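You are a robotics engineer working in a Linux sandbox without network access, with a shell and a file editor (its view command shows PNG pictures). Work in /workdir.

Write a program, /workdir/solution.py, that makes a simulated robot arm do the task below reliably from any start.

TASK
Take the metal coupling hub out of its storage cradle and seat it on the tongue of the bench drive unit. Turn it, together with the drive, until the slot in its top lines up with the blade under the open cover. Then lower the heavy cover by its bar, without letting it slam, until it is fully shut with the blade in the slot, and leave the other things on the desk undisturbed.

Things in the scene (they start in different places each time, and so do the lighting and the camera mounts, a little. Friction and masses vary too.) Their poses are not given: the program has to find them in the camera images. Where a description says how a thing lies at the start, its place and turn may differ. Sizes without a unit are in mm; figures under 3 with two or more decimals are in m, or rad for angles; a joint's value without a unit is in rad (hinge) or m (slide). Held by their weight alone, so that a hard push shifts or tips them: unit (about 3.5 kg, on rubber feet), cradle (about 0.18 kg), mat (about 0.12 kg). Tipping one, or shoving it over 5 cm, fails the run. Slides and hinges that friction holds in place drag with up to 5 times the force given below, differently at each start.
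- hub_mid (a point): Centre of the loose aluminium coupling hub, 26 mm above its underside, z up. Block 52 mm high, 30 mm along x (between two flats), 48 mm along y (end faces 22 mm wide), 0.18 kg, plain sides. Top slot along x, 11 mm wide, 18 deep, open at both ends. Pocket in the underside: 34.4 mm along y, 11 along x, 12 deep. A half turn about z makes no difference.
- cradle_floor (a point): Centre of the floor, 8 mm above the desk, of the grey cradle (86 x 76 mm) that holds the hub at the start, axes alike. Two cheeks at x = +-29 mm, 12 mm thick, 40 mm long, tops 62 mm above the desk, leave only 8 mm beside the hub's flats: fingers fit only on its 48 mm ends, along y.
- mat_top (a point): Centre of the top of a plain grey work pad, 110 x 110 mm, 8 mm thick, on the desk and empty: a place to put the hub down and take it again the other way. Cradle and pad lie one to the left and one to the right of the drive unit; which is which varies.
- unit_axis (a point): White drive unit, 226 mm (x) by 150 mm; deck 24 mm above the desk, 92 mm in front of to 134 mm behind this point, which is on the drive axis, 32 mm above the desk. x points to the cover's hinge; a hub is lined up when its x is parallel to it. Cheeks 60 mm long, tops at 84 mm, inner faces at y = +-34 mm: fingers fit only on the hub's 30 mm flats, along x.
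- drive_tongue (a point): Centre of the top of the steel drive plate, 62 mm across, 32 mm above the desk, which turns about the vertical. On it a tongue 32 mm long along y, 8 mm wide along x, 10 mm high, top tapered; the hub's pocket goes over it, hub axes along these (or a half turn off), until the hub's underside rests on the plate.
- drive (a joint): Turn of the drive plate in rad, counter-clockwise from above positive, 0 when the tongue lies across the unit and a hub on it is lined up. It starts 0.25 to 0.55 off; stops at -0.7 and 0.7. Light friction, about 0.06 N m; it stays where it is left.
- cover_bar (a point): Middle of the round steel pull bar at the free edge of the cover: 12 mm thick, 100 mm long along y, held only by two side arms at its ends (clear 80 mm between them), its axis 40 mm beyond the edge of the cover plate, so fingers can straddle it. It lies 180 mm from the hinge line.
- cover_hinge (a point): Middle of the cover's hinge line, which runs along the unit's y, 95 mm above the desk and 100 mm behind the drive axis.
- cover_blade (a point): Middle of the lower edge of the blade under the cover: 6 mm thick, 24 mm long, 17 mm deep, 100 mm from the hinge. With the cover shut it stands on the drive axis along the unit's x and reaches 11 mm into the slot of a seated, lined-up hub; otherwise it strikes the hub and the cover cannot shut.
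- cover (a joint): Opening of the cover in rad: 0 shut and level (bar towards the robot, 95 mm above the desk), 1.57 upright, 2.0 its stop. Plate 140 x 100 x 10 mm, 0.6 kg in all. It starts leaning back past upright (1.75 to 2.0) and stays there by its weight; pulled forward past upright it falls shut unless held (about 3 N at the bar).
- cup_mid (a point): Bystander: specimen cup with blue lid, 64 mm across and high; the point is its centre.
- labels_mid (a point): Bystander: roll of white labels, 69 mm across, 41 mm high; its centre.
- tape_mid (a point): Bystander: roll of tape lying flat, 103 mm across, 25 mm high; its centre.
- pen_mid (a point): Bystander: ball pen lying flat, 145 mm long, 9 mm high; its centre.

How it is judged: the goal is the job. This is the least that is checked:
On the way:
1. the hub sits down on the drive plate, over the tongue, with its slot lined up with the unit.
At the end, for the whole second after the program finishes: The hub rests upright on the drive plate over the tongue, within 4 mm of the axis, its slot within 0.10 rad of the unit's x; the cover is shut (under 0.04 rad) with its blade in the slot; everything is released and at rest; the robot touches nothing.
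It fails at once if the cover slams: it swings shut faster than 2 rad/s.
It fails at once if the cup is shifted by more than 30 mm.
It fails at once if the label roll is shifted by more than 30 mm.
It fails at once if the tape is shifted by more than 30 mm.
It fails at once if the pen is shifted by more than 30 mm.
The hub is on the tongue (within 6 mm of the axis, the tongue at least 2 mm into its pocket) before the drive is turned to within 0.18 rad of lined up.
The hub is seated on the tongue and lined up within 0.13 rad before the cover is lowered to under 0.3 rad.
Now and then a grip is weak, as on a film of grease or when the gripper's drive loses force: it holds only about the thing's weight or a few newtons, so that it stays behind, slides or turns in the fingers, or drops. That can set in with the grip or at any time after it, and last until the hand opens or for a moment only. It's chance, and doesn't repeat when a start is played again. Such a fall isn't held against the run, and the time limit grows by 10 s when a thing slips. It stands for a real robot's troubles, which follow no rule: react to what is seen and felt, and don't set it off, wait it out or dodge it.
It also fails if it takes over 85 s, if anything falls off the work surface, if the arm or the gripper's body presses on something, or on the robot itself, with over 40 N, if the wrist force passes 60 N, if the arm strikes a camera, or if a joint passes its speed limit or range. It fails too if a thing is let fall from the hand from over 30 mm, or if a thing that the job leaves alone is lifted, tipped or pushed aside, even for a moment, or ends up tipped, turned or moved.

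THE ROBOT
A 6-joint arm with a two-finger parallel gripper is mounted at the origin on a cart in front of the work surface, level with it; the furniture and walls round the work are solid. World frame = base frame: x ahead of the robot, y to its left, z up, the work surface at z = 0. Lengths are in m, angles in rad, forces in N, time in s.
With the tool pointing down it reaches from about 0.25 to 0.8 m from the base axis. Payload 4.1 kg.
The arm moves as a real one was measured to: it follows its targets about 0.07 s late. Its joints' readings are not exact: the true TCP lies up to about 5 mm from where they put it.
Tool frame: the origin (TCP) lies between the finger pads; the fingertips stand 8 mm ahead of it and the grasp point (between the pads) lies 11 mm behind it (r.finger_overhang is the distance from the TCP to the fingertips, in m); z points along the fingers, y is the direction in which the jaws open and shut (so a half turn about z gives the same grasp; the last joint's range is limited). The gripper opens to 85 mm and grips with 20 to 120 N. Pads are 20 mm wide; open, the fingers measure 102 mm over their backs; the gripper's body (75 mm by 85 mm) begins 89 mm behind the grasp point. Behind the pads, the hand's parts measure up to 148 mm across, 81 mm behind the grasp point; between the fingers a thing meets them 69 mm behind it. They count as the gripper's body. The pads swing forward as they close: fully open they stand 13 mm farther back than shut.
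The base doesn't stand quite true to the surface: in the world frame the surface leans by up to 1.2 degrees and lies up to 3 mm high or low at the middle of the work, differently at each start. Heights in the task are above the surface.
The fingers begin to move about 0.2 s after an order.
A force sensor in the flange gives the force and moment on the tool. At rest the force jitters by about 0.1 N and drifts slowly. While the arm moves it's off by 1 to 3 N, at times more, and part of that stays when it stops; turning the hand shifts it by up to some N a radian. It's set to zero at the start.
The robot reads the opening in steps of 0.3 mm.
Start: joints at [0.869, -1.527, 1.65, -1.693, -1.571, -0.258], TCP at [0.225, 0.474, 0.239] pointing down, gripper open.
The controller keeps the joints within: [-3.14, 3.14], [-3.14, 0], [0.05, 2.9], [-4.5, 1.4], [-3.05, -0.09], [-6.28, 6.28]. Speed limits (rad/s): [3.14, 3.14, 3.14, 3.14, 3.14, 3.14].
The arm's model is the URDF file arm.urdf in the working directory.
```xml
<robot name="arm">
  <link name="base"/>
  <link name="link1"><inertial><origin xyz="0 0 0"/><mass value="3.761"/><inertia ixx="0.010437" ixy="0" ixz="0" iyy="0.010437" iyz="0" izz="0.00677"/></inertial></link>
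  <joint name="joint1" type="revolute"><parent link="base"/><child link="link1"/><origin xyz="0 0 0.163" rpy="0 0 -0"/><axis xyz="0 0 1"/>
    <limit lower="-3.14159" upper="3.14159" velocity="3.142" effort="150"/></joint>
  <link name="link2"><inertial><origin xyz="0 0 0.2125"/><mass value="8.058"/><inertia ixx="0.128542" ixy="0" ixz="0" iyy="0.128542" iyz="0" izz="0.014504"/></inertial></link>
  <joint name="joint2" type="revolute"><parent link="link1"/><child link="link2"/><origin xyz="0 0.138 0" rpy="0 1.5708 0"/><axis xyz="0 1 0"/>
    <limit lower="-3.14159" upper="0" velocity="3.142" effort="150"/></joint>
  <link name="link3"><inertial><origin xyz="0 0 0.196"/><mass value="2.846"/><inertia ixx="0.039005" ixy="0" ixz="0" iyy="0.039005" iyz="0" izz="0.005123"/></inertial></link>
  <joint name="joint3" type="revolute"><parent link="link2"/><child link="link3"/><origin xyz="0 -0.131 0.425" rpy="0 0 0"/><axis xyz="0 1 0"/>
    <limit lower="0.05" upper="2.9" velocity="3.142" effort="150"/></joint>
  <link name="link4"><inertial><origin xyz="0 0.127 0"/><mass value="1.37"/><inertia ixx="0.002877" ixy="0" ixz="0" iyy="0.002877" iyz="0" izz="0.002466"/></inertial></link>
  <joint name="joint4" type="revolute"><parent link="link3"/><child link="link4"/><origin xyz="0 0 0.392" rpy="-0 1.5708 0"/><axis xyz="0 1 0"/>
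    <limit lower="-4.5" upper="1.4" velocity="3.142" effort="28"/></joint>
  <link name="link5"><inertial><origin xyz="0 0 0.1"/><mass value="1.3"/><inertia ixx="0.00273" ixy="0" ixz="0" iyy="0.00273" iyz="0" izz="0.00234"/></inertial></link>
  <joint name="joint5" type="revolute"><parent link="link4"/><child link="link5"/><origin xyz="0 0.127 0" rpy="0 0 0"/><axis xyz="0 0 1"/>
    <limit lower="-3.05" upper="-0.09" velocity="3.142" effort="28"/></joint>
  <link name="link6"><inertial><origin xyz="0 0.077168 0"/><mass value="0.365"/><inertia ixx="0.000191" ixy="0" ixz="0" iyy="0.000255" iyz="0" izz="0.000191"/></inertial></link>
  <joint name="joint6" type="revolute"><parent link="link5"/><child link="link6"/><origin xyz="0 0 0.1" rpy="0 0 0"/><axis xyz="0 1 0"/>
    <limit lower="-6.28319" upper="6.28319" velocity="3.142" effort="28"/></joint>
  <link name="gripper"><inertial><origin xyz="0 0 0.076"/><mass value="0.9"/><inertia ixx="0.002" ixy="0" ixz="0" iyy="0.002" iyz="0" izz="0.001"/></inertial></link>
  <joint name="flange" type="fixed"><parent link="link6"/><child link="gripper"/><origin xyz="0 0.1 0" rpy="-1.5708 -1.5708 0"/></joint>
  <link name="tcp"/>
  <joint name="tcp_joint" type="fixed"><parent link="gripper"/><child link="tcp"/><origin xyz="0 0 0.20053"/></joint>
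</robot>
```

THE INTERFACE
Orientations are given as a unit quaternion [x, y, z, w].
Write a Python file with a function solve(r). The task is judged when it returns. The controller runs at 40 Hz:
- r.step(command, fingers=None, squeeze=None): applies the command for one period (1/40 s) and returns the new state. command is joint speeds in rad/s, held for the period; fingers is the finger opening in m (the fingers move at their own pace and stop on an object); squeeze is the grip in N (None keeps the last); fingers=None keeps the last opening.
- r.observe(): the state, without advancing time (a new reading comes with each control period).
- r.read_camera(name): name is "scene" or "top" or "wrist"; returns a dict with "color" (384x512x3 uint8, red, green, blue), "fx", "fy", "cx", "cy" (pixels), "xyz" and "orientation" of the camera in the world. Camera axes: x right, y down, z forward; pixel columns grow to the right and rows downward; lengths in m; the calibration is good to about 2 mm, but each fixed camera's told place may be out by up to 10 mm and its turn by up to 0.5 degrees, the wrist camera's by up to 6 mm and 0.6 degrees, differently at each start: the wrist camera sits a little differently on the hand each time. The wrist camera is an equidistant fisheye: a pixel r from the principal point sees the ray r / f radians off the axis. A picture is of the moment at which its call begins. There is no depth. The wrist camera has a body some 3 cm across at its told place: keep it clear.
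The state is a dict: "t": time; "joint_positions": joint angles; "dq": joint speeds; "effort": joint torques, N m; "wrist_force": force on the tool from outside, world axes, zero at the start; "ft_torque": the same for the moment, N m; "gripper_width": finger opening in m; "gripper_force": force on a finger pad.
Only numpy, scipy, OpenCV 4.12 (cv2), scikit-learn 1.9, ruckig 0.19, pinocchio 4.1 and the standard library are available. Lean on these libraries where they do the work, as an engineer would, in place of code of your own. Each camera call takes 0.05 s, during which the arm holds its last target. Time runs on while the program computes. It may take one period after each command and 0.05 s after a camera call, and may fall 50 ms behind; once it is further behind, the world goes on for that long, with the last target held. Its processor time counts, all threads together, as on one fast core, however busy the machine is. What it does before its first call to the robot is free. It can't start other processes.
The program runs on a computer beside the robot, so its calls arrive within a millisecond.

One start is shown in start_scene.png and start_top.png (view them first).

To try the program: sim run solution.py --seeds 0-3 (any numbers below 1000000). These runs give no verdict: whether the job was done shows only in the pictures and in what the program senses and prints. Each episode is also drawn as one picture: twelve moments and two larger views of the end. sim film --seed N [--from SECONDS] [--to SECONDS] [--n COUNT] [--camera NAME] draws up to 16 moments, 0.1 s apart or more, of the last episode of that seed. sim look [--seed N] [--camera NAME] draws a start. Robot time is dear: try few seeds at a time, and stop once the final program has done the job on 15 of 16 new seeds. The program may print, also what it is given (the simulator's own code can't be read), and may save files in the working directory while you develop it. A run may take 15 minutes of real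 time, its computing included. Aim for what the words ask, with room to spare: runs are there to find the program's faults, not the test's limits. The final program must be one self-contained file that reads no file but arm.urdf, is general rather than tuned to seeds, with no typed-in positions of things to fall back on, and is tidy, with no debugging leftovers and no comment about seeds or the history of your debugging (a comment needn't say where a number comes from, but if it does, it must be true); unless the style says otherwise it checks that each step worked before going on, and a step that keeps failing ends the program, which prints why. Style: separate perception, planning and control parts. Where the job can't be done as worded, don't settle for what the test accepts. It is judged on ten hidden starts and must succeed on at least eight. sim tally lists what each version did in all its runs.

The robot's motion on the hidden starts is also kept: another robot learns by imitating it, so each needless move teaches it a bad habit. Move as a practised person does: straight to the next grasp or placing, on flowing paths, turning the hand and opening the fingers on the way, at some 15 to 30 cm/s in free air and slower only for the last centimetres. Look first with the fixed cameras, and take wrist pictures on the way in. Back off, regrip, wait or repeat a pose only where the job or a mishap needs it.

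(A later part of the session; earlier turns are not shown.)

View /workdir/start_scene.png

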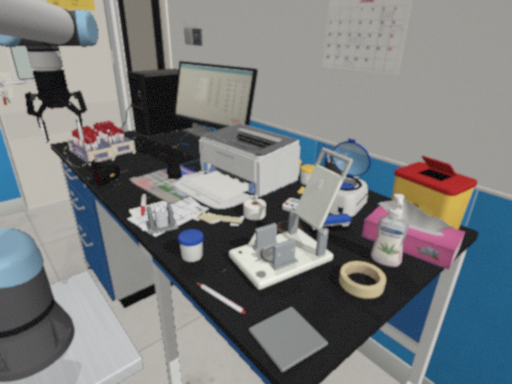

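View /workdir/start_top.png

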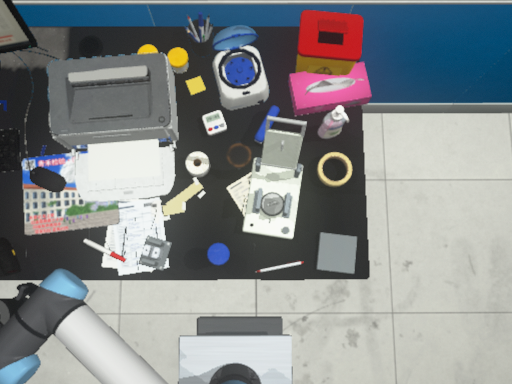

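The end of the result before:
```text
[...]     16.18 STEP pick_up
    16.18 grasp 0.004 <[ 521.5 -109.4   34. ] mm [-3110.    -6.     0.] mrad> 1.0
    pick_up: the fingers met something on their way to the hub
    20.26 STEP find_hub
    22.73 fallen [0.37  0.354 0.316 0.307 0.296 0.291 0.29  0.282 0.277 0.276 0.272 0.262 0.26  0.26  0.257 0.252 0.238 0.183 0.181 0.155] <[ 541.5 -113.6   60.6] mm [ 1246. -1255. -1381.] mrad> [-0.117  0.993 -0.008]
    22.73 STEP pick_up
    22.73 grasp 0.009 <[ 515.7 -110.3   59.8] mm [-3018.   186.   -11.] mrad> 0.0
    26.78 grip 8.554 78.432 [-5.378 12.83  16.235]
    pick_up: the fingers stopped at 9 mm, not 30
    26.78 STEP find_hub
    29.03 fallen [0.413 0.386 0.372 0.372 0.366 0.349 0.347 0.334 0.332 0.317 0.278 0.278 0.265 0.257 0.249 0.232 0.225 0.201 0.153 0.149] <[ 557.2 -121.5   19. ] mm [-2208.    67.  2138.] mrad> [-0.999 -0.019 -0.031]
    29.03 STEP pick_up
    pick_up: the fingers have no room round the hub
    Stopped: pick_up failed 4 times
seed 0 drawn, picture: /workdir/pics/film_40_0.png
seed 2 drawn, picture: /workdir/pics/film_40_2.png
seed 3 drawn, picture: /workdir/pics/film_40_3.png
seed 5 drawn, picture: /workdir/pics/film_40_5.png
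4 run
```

```bash
cd /workdir; python3 dev/show.py data/drop_5.pkl; python3 dev/tr.py data/drop_3.pkl 2 14.3 15.1; python3 dev/tr.py data/drop_0.pkl 8 7.9 12.4
```

View /workdir/pics/s.png

View /workdir/pics/film_40_2.png

```text
14.31 [461.9  83.3  23.2] -0.834 [-4.2 -6.2 23. ] [0.07 2.03 0.47] 29.0 19.5 0.0
14.36 [462.3  83.2  23.8] -0.834 [-2.2 -2.7 10.3] [0.04 0.91 0.15] 26.3 79.0 0.0
14.41 [462.2  83.2  23.8] -0.834 [-0.2 -2.6  4.8] [-0.23  0.08 -0.  ] 26.3 78.6 0.0
14.46 [462.1  83.2  23.9] -0.834 [ 0.4 -2.   0.2] [-0.42 -0.4  -0.06] 26.3 78.9 0.0
14.51 [461.9  83.2  24.2] -0.834 [-0.7 -1.4 -3.5] [-0.63 -0.38 -0.01] 26.0 78.8 0.0
14.56 [461.6  83.2  25.5] -0.834 [-0.6 -2.2 -4.5] [-0.61 -0.42 -0.03] 28.0 45.4 0.0
14.61 [461.5  83.3  28.9] -0.834 [-0.6 -2.4 -3.5] [-0.57 -0.34 -0.  ] 29.3 11.9 0.0
14.66 [461.5  83.3  34.7] -0.834 [-0.3 -2.6 -3.1] [-0.61 -0.29  0.01] 29.6 7.4 0.0
14.71 [461.5  83.3  43. ] -0.834 [-1.3 -1.9 -2.7] [-0.56 -0.27 -0.02] 29.6 6.0 0.0
14.76 [461.6  83.3  53.5] -0.834 [-1.3 -1.3 -1.3] [-0.75  0.01  0.09] 28.3 1.4 0.0
14.81 [461.7  83.2  65.5] -0.834 [ 0.1 -2.4 -1. ] [-0.48 -0.28 -0.01] 16.1 0.0 0.0
14.86 [461.9  83.2  78. ] -0.834 [-1.2 -3.2 -0.1] [-0.43 -0.24 -0.02] 3.9 0.0 0.0
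14.91 [462.2  83.2  88.7] -0.834 [-0.8 -2.6  0.5] [-0.42 -0.23 -0.01] 0.0 0.0 0.0
14.96 [462.3  83.1  96.2] -0.834 [-0.5 -1.2  0.3] [-0.4  -0.23 -0.02] 0.0 0.0 0.0
15.01 [462.3  83.1 100.5] -0.834 [-0.9 -2.7  0.1] [-0.42 -0.23 -0.02] 0.0 0.0 0.0
15.06 [462.2  83.2 102. ] -0.834 [-0.8 -2.6 -0.4] [-0.44 -0.26 -0.01] 0.0 0.0 0.03

7.92 [ 427.1 -344.6  161.9] -0.204 [ 4.3 -4.5  0.1] [-0.3  -0.14 -0.06] 84.9 0.0 0.085
9.82 [ 428.  -345.7  161.7] -0.197 [ 4.1 -5.   0.2] [-0.2  -0.06 -0.07] 84.9 0.0 0.064
10.03 [ 450.2 -341.8  154.8] -0.060 [ 2.8 -2.2 -1.9] [-0.17  0.01 -0.05] 64.8 0.0 0.064
10.22 [ 499.5 -332.7  138.8] 0.240 [ 1.6 -1.3  0.4] [-0.12 -0.17 -0.04] 64.2 0.0 0.064
10.43 [ 540.1 -325.   125.1] 0.486 [ 4.4 -1.1  0.2] [-0.04 -0.27 -0.02] 64.2 0.0 0.064
10.62 [ 549.1 -323.4  108.7] 0.541 [ 3.5 -2.   0.9] [-0.07 -0.12 -0.02] 64.2 0.0 0.064
10.82 [ 548.7 -323.2   83.8] 0.541 [ 2.4 -2.4 -0.8] [-0.08 -0.11 -0.02] 64.2 0.0 0.064
11.03 [ 548.8 -323.2   76.6] 0.541 [ 2.9 -1.6  0.4] [-0.08 -0.11 -0.03] 64.2 0.0 0.064
11.22 [ 548.8 -323.2   67.8] 0.541 [ 2.7 -1.2  0.2] [-0.08 -0.11 -0.03] 64.2 0.0 0.064
11.43 [ 548.8 -323.1   55.7] 0.541 [ 3.  -2.2 -1.1] [-0.08 -0.11 -0.02] 64.2 0.0 0.064
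11.62 [ 548.7 -323.    43.7] 0.541 [ 2.2 -1.6  0.7] [-0.07 -0.09 -0.03] 64.2 0.0 0.064
11.82 [ 548.6 -322.9   34.1] 0.541 [ 2.5 -1.4 -0.1] [-0.08 -0.11 -0.02] 64.2 0.0 0.064
12.03 [ 548.6 -323.    32.7] 0.541 [ 3.  -1.5 -0.2] [-0.08 -0.12 -0.02] 64.2 0.0 0.0
12.22 [ 548.7 -323.    32.8] 0.541 [ 3.  -1.1 -0.2] [-0.07 -0.12 -0.02] 50.7 0.0 0.0
```

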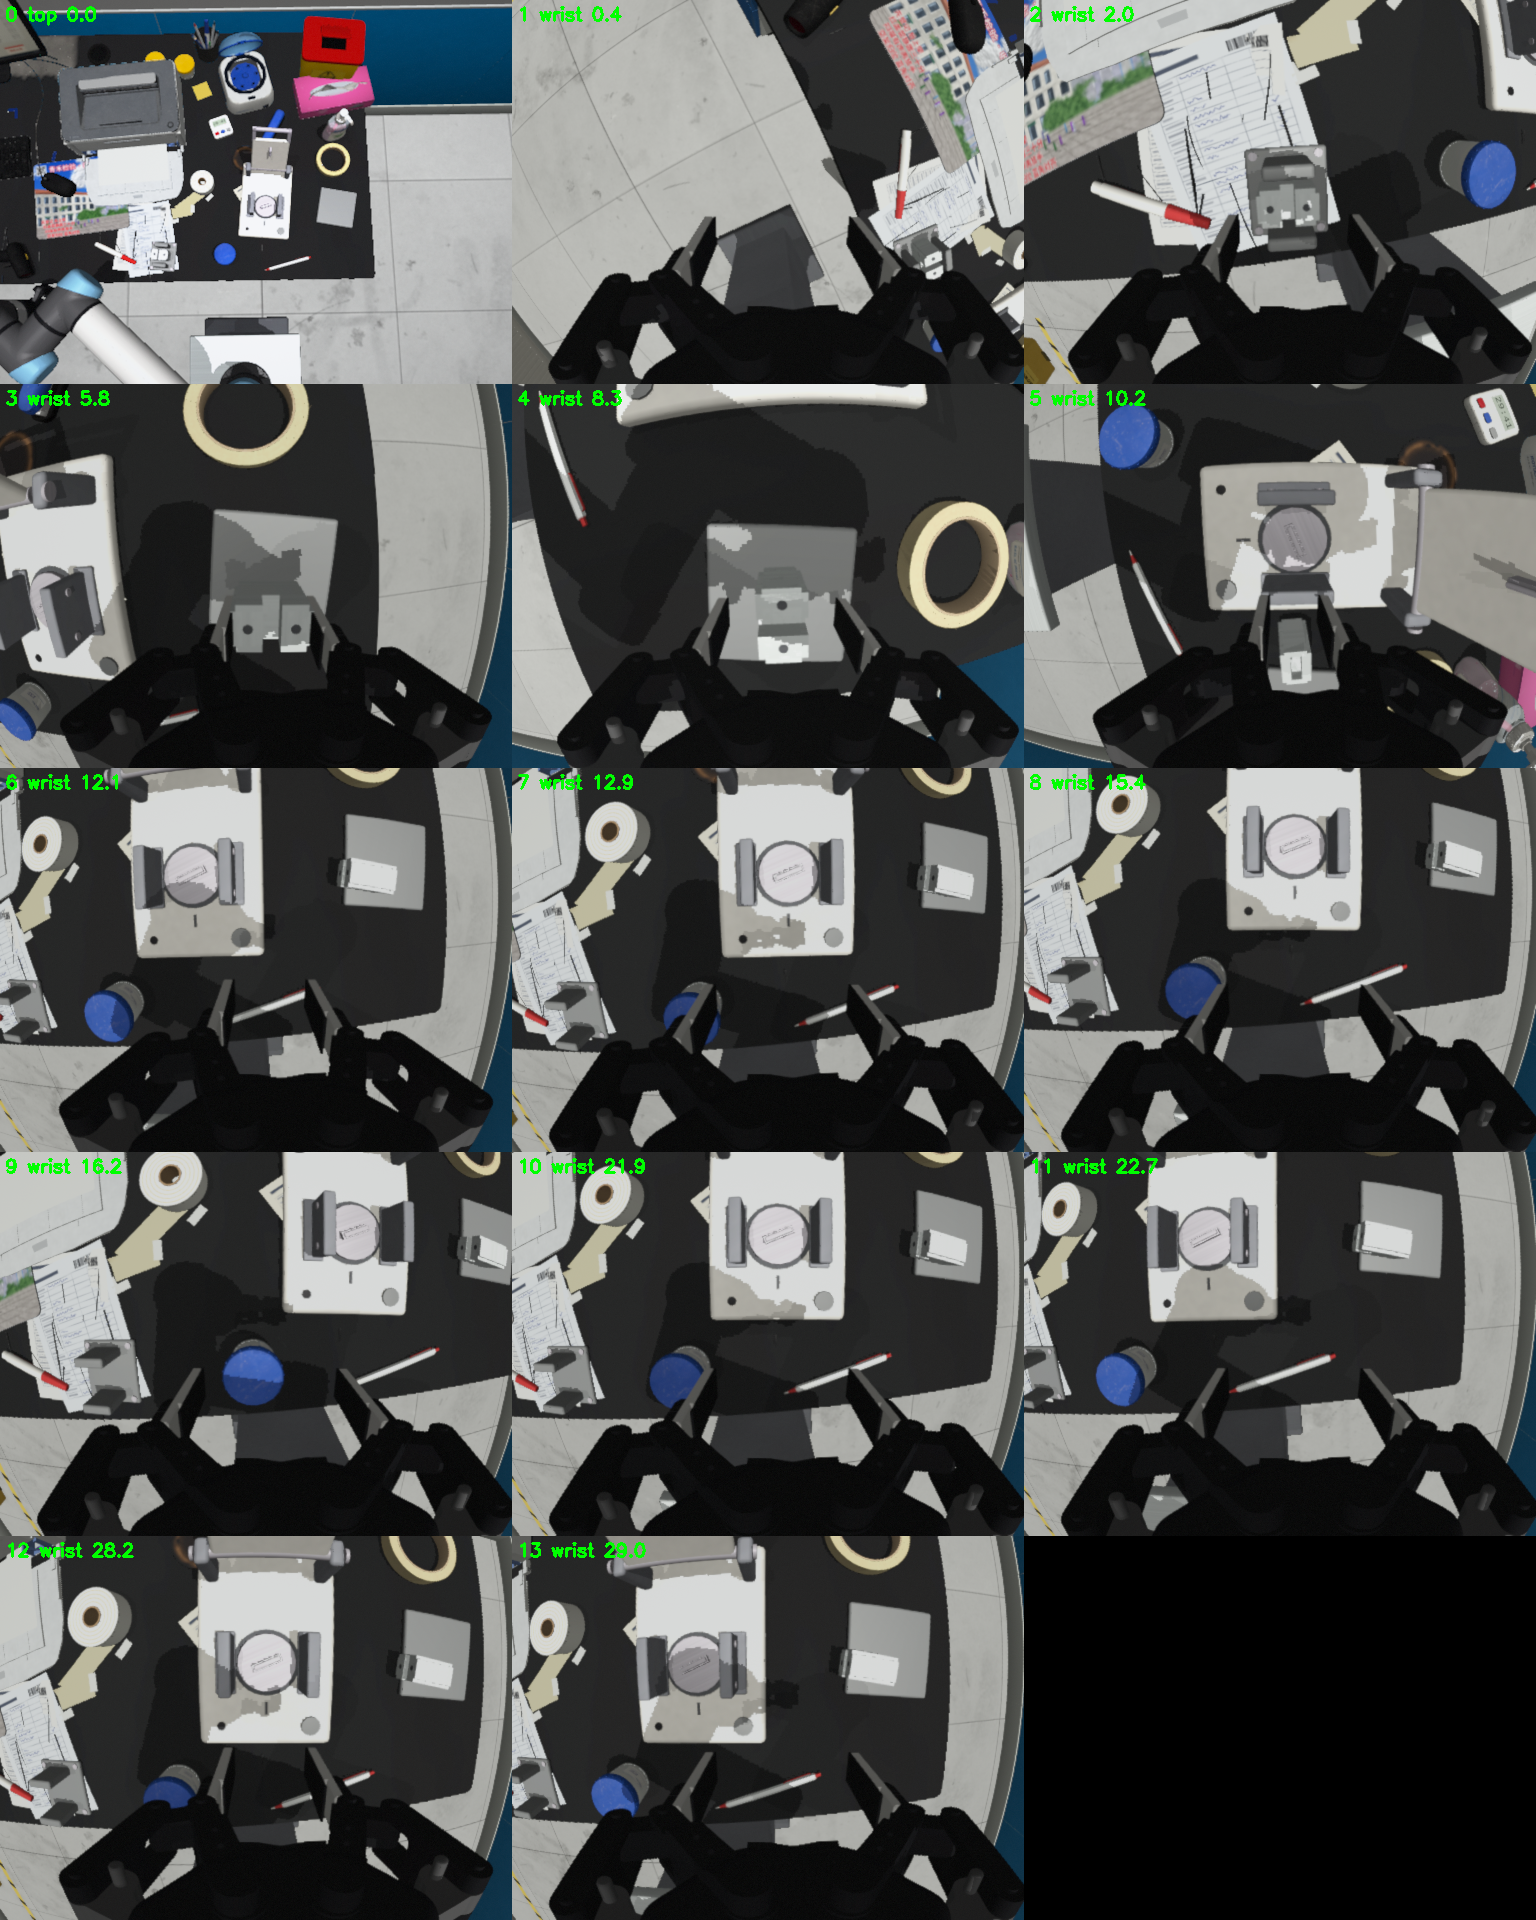

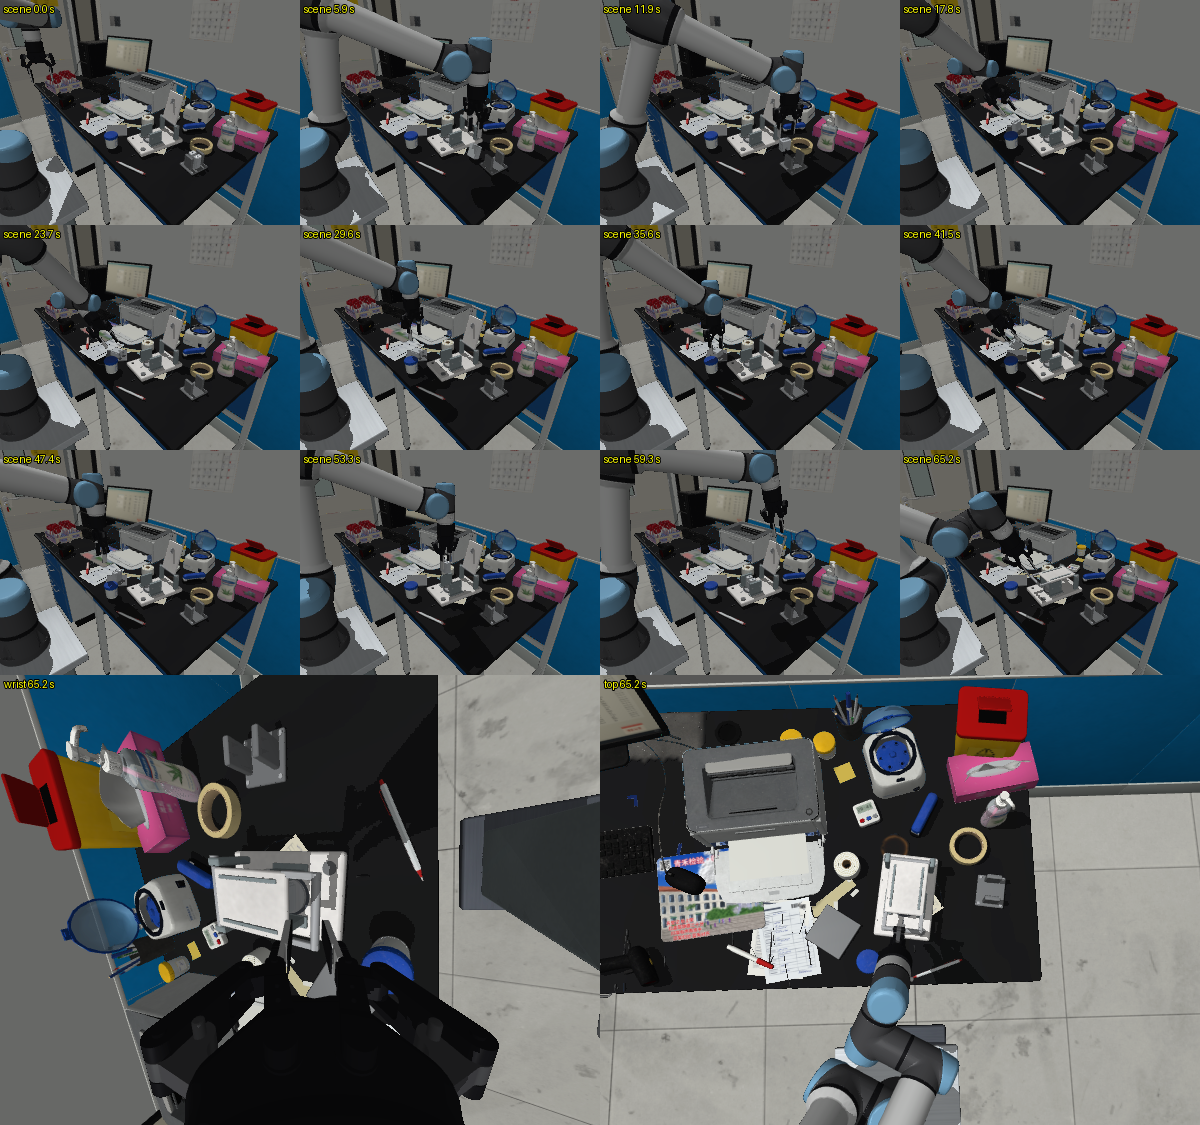

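```bash
cd /workdir; cat > dev/t4.py <<'E'
exec(open('src/0_head.py').read()+open('src/1_perception.py').read()+open('src/2_planning.py').read()+open('dev/note.py').read())
import sys,pickle
K=Kinematics();_n=note;ims=[]
for s in sys.argv[1:]:
    L=pickle.load(open(f'data/{s}.pkl','rb'));P=L['pics'];note=lambda*a:0
    tv=View(P[0][1],told_pose(P[0][1]));u,c,m=find_layout(tv);th0=find_cover_angle(tv,u,1.7,2.05)
    M=calibrate_mount(P[1][1],K.forward(P[1][2]['joint_positions']).inverse()*told_pose(P[1][1]));note=_n;print(s,th0)
    for (n,sh,st),g,lo,hi in((P[-2],th0,th0-.2,2.05),(P[-1],0,-.05,.4)):
        T=K.forward(st['joint_positions']);w=View(sh,T*M,True,[(hand_shape(st['gripper_width']),T)])
        U=locate(w,UNIT,u,.03,.05,[(COVER,cover_pose(u,g))]).pose;th=find_cover_angle(w,U,lo,hi);C=cover_pose(U,th if g else 0)
        half=80;cc=w.project(C.act(np.array([-.14,0,0]))[None])[0].astype(int);o=cc-half;sc=2.5
        im=cv2.resize(cv2.getRectSubPix(sh['color'][...,::-1].copy(),(160,160),tuple((cc-.5).tolist())),(400,400),interpolation=2)
        for q in w.project(placed(np.vstack([COVER.edges,line((-180,-50,0),(-180,50,0),4)]),C)[:,:3]): cv2.circle(im,tuple(np.round((q-o+.5)*sc-.5).astype(int).tolist()),1,(0,0,255),-1)
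        ims.append(im)
cv2.imwrite('pics/s.png',np.vstack([np.hstack(ims[i:i+4]) for i in range(0,len(ims)-3,4)]))
E
python3 dev/t4.py drop_0 drop_2 drop_3 run_12 run_16 run_13 run_14 run_9
```

View /workdir/pics/s.png

```text
drop_0 1.8299999999999972
0.00 locate 0.809 0.9 <[ 2.5 -0.4  1.9] mm [ 9. -2. 15.] mrad>
0.00 cover 1.81 0.631 0.515
0.00 locate 0.865 0.745 <[-2.2 -1.   4.6] mm [ 42. -12.  20.] mrad>
0.00 cover 0.045 0.455 0.354
drop_2 1.8449999999999969
0.00 locate 0.712 0.847 <[-2.7 -1.7  0.9] mm [ 9. -7. 28.] mrad>
0.00 cover 1.84 0.663 0.591
0.00 locate 0.712 0.776 <[-5.8 -1.3  4.6] mm [-3.  5. 28.] mrad>
0.00 cover -0.01 0.537 0.508
drop_3 1.979999999999994
0.00 locate 0.797 0.885 <[ 7.2  7.  -2.2] mm [  6. -20.  13.] mrad>
0.00 cover 1.98 0.682 0.493
0.00 locate 0.879 0.757 <[ 3.   7.8 -2.6] mm [24.  1. 11.] mrad>
0.00 cover -0.015 0.532 0.41
run_12 1.974999999999994
0.00 locate 0.783 0.881 <[ 5.2 -6.1  0.2] mm [ -6. -17.  18.] mrad>
0.00 cover 1.99 0.665 0.478
0.00 locate 0.842 0.86 <[ 3.  -4.1  3.3] mm [-15.   2.  22.] mrad>
0.00 cover -0.03 0.585 0.455
run_16 2.0099999999999936
0.00 locate 0.723 0.871 <[9.3 9.3 3.4] mm [-13.   2.  15.] mrad>
0.00 cover 1.995 0.578 0.46
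0.00 locate 0.789 0.776 <[ 7.3 11.4  6.7] mm [-18.   9.  22.] mrad>
0.00 cover 0.015 0.494 0.434
run_13 2.0149999999999935
0.00 locate 0.723 0.847 <[-3.2 -8.   2. ] mm [-3.  8. 13.] mrad>
0.00 cover 1.99 0.664 0.502
0.00 locate 0.788 0.682 <[-7.9 -6.4  2.3] mm [ 26. -11.  18.] mrad>
0.00 cover 0.06 0.451 0.386
run_14 2.0149999999999935
0.00 locate 0.63 0.836 <[  3.7 -11.6   2.3] mm [-11.   1.   5.] mrad>
0.00 cover 1.99 0.568 0.396
0.00 locate 0.494 0.607 <[  2.3 -12.3   1.6] mm [-29.  -3.  -2.] mrad>
0.00 cover 0.005 0.479 0.424
run_9 2.0149999999999935
0.00 locate 0.734 0.848 <[-6.2 -3.2 -0. ] mm [ 3. 16. 17.] mrad>
0.00 cover 1.995 0.618 0.417
0.00 locate 0.785 0.935 <[-8.1 -2.3  2.5] mm [-2. 33. 16.] mrad>
0.00 cover -0.025 0.484 0.442
```

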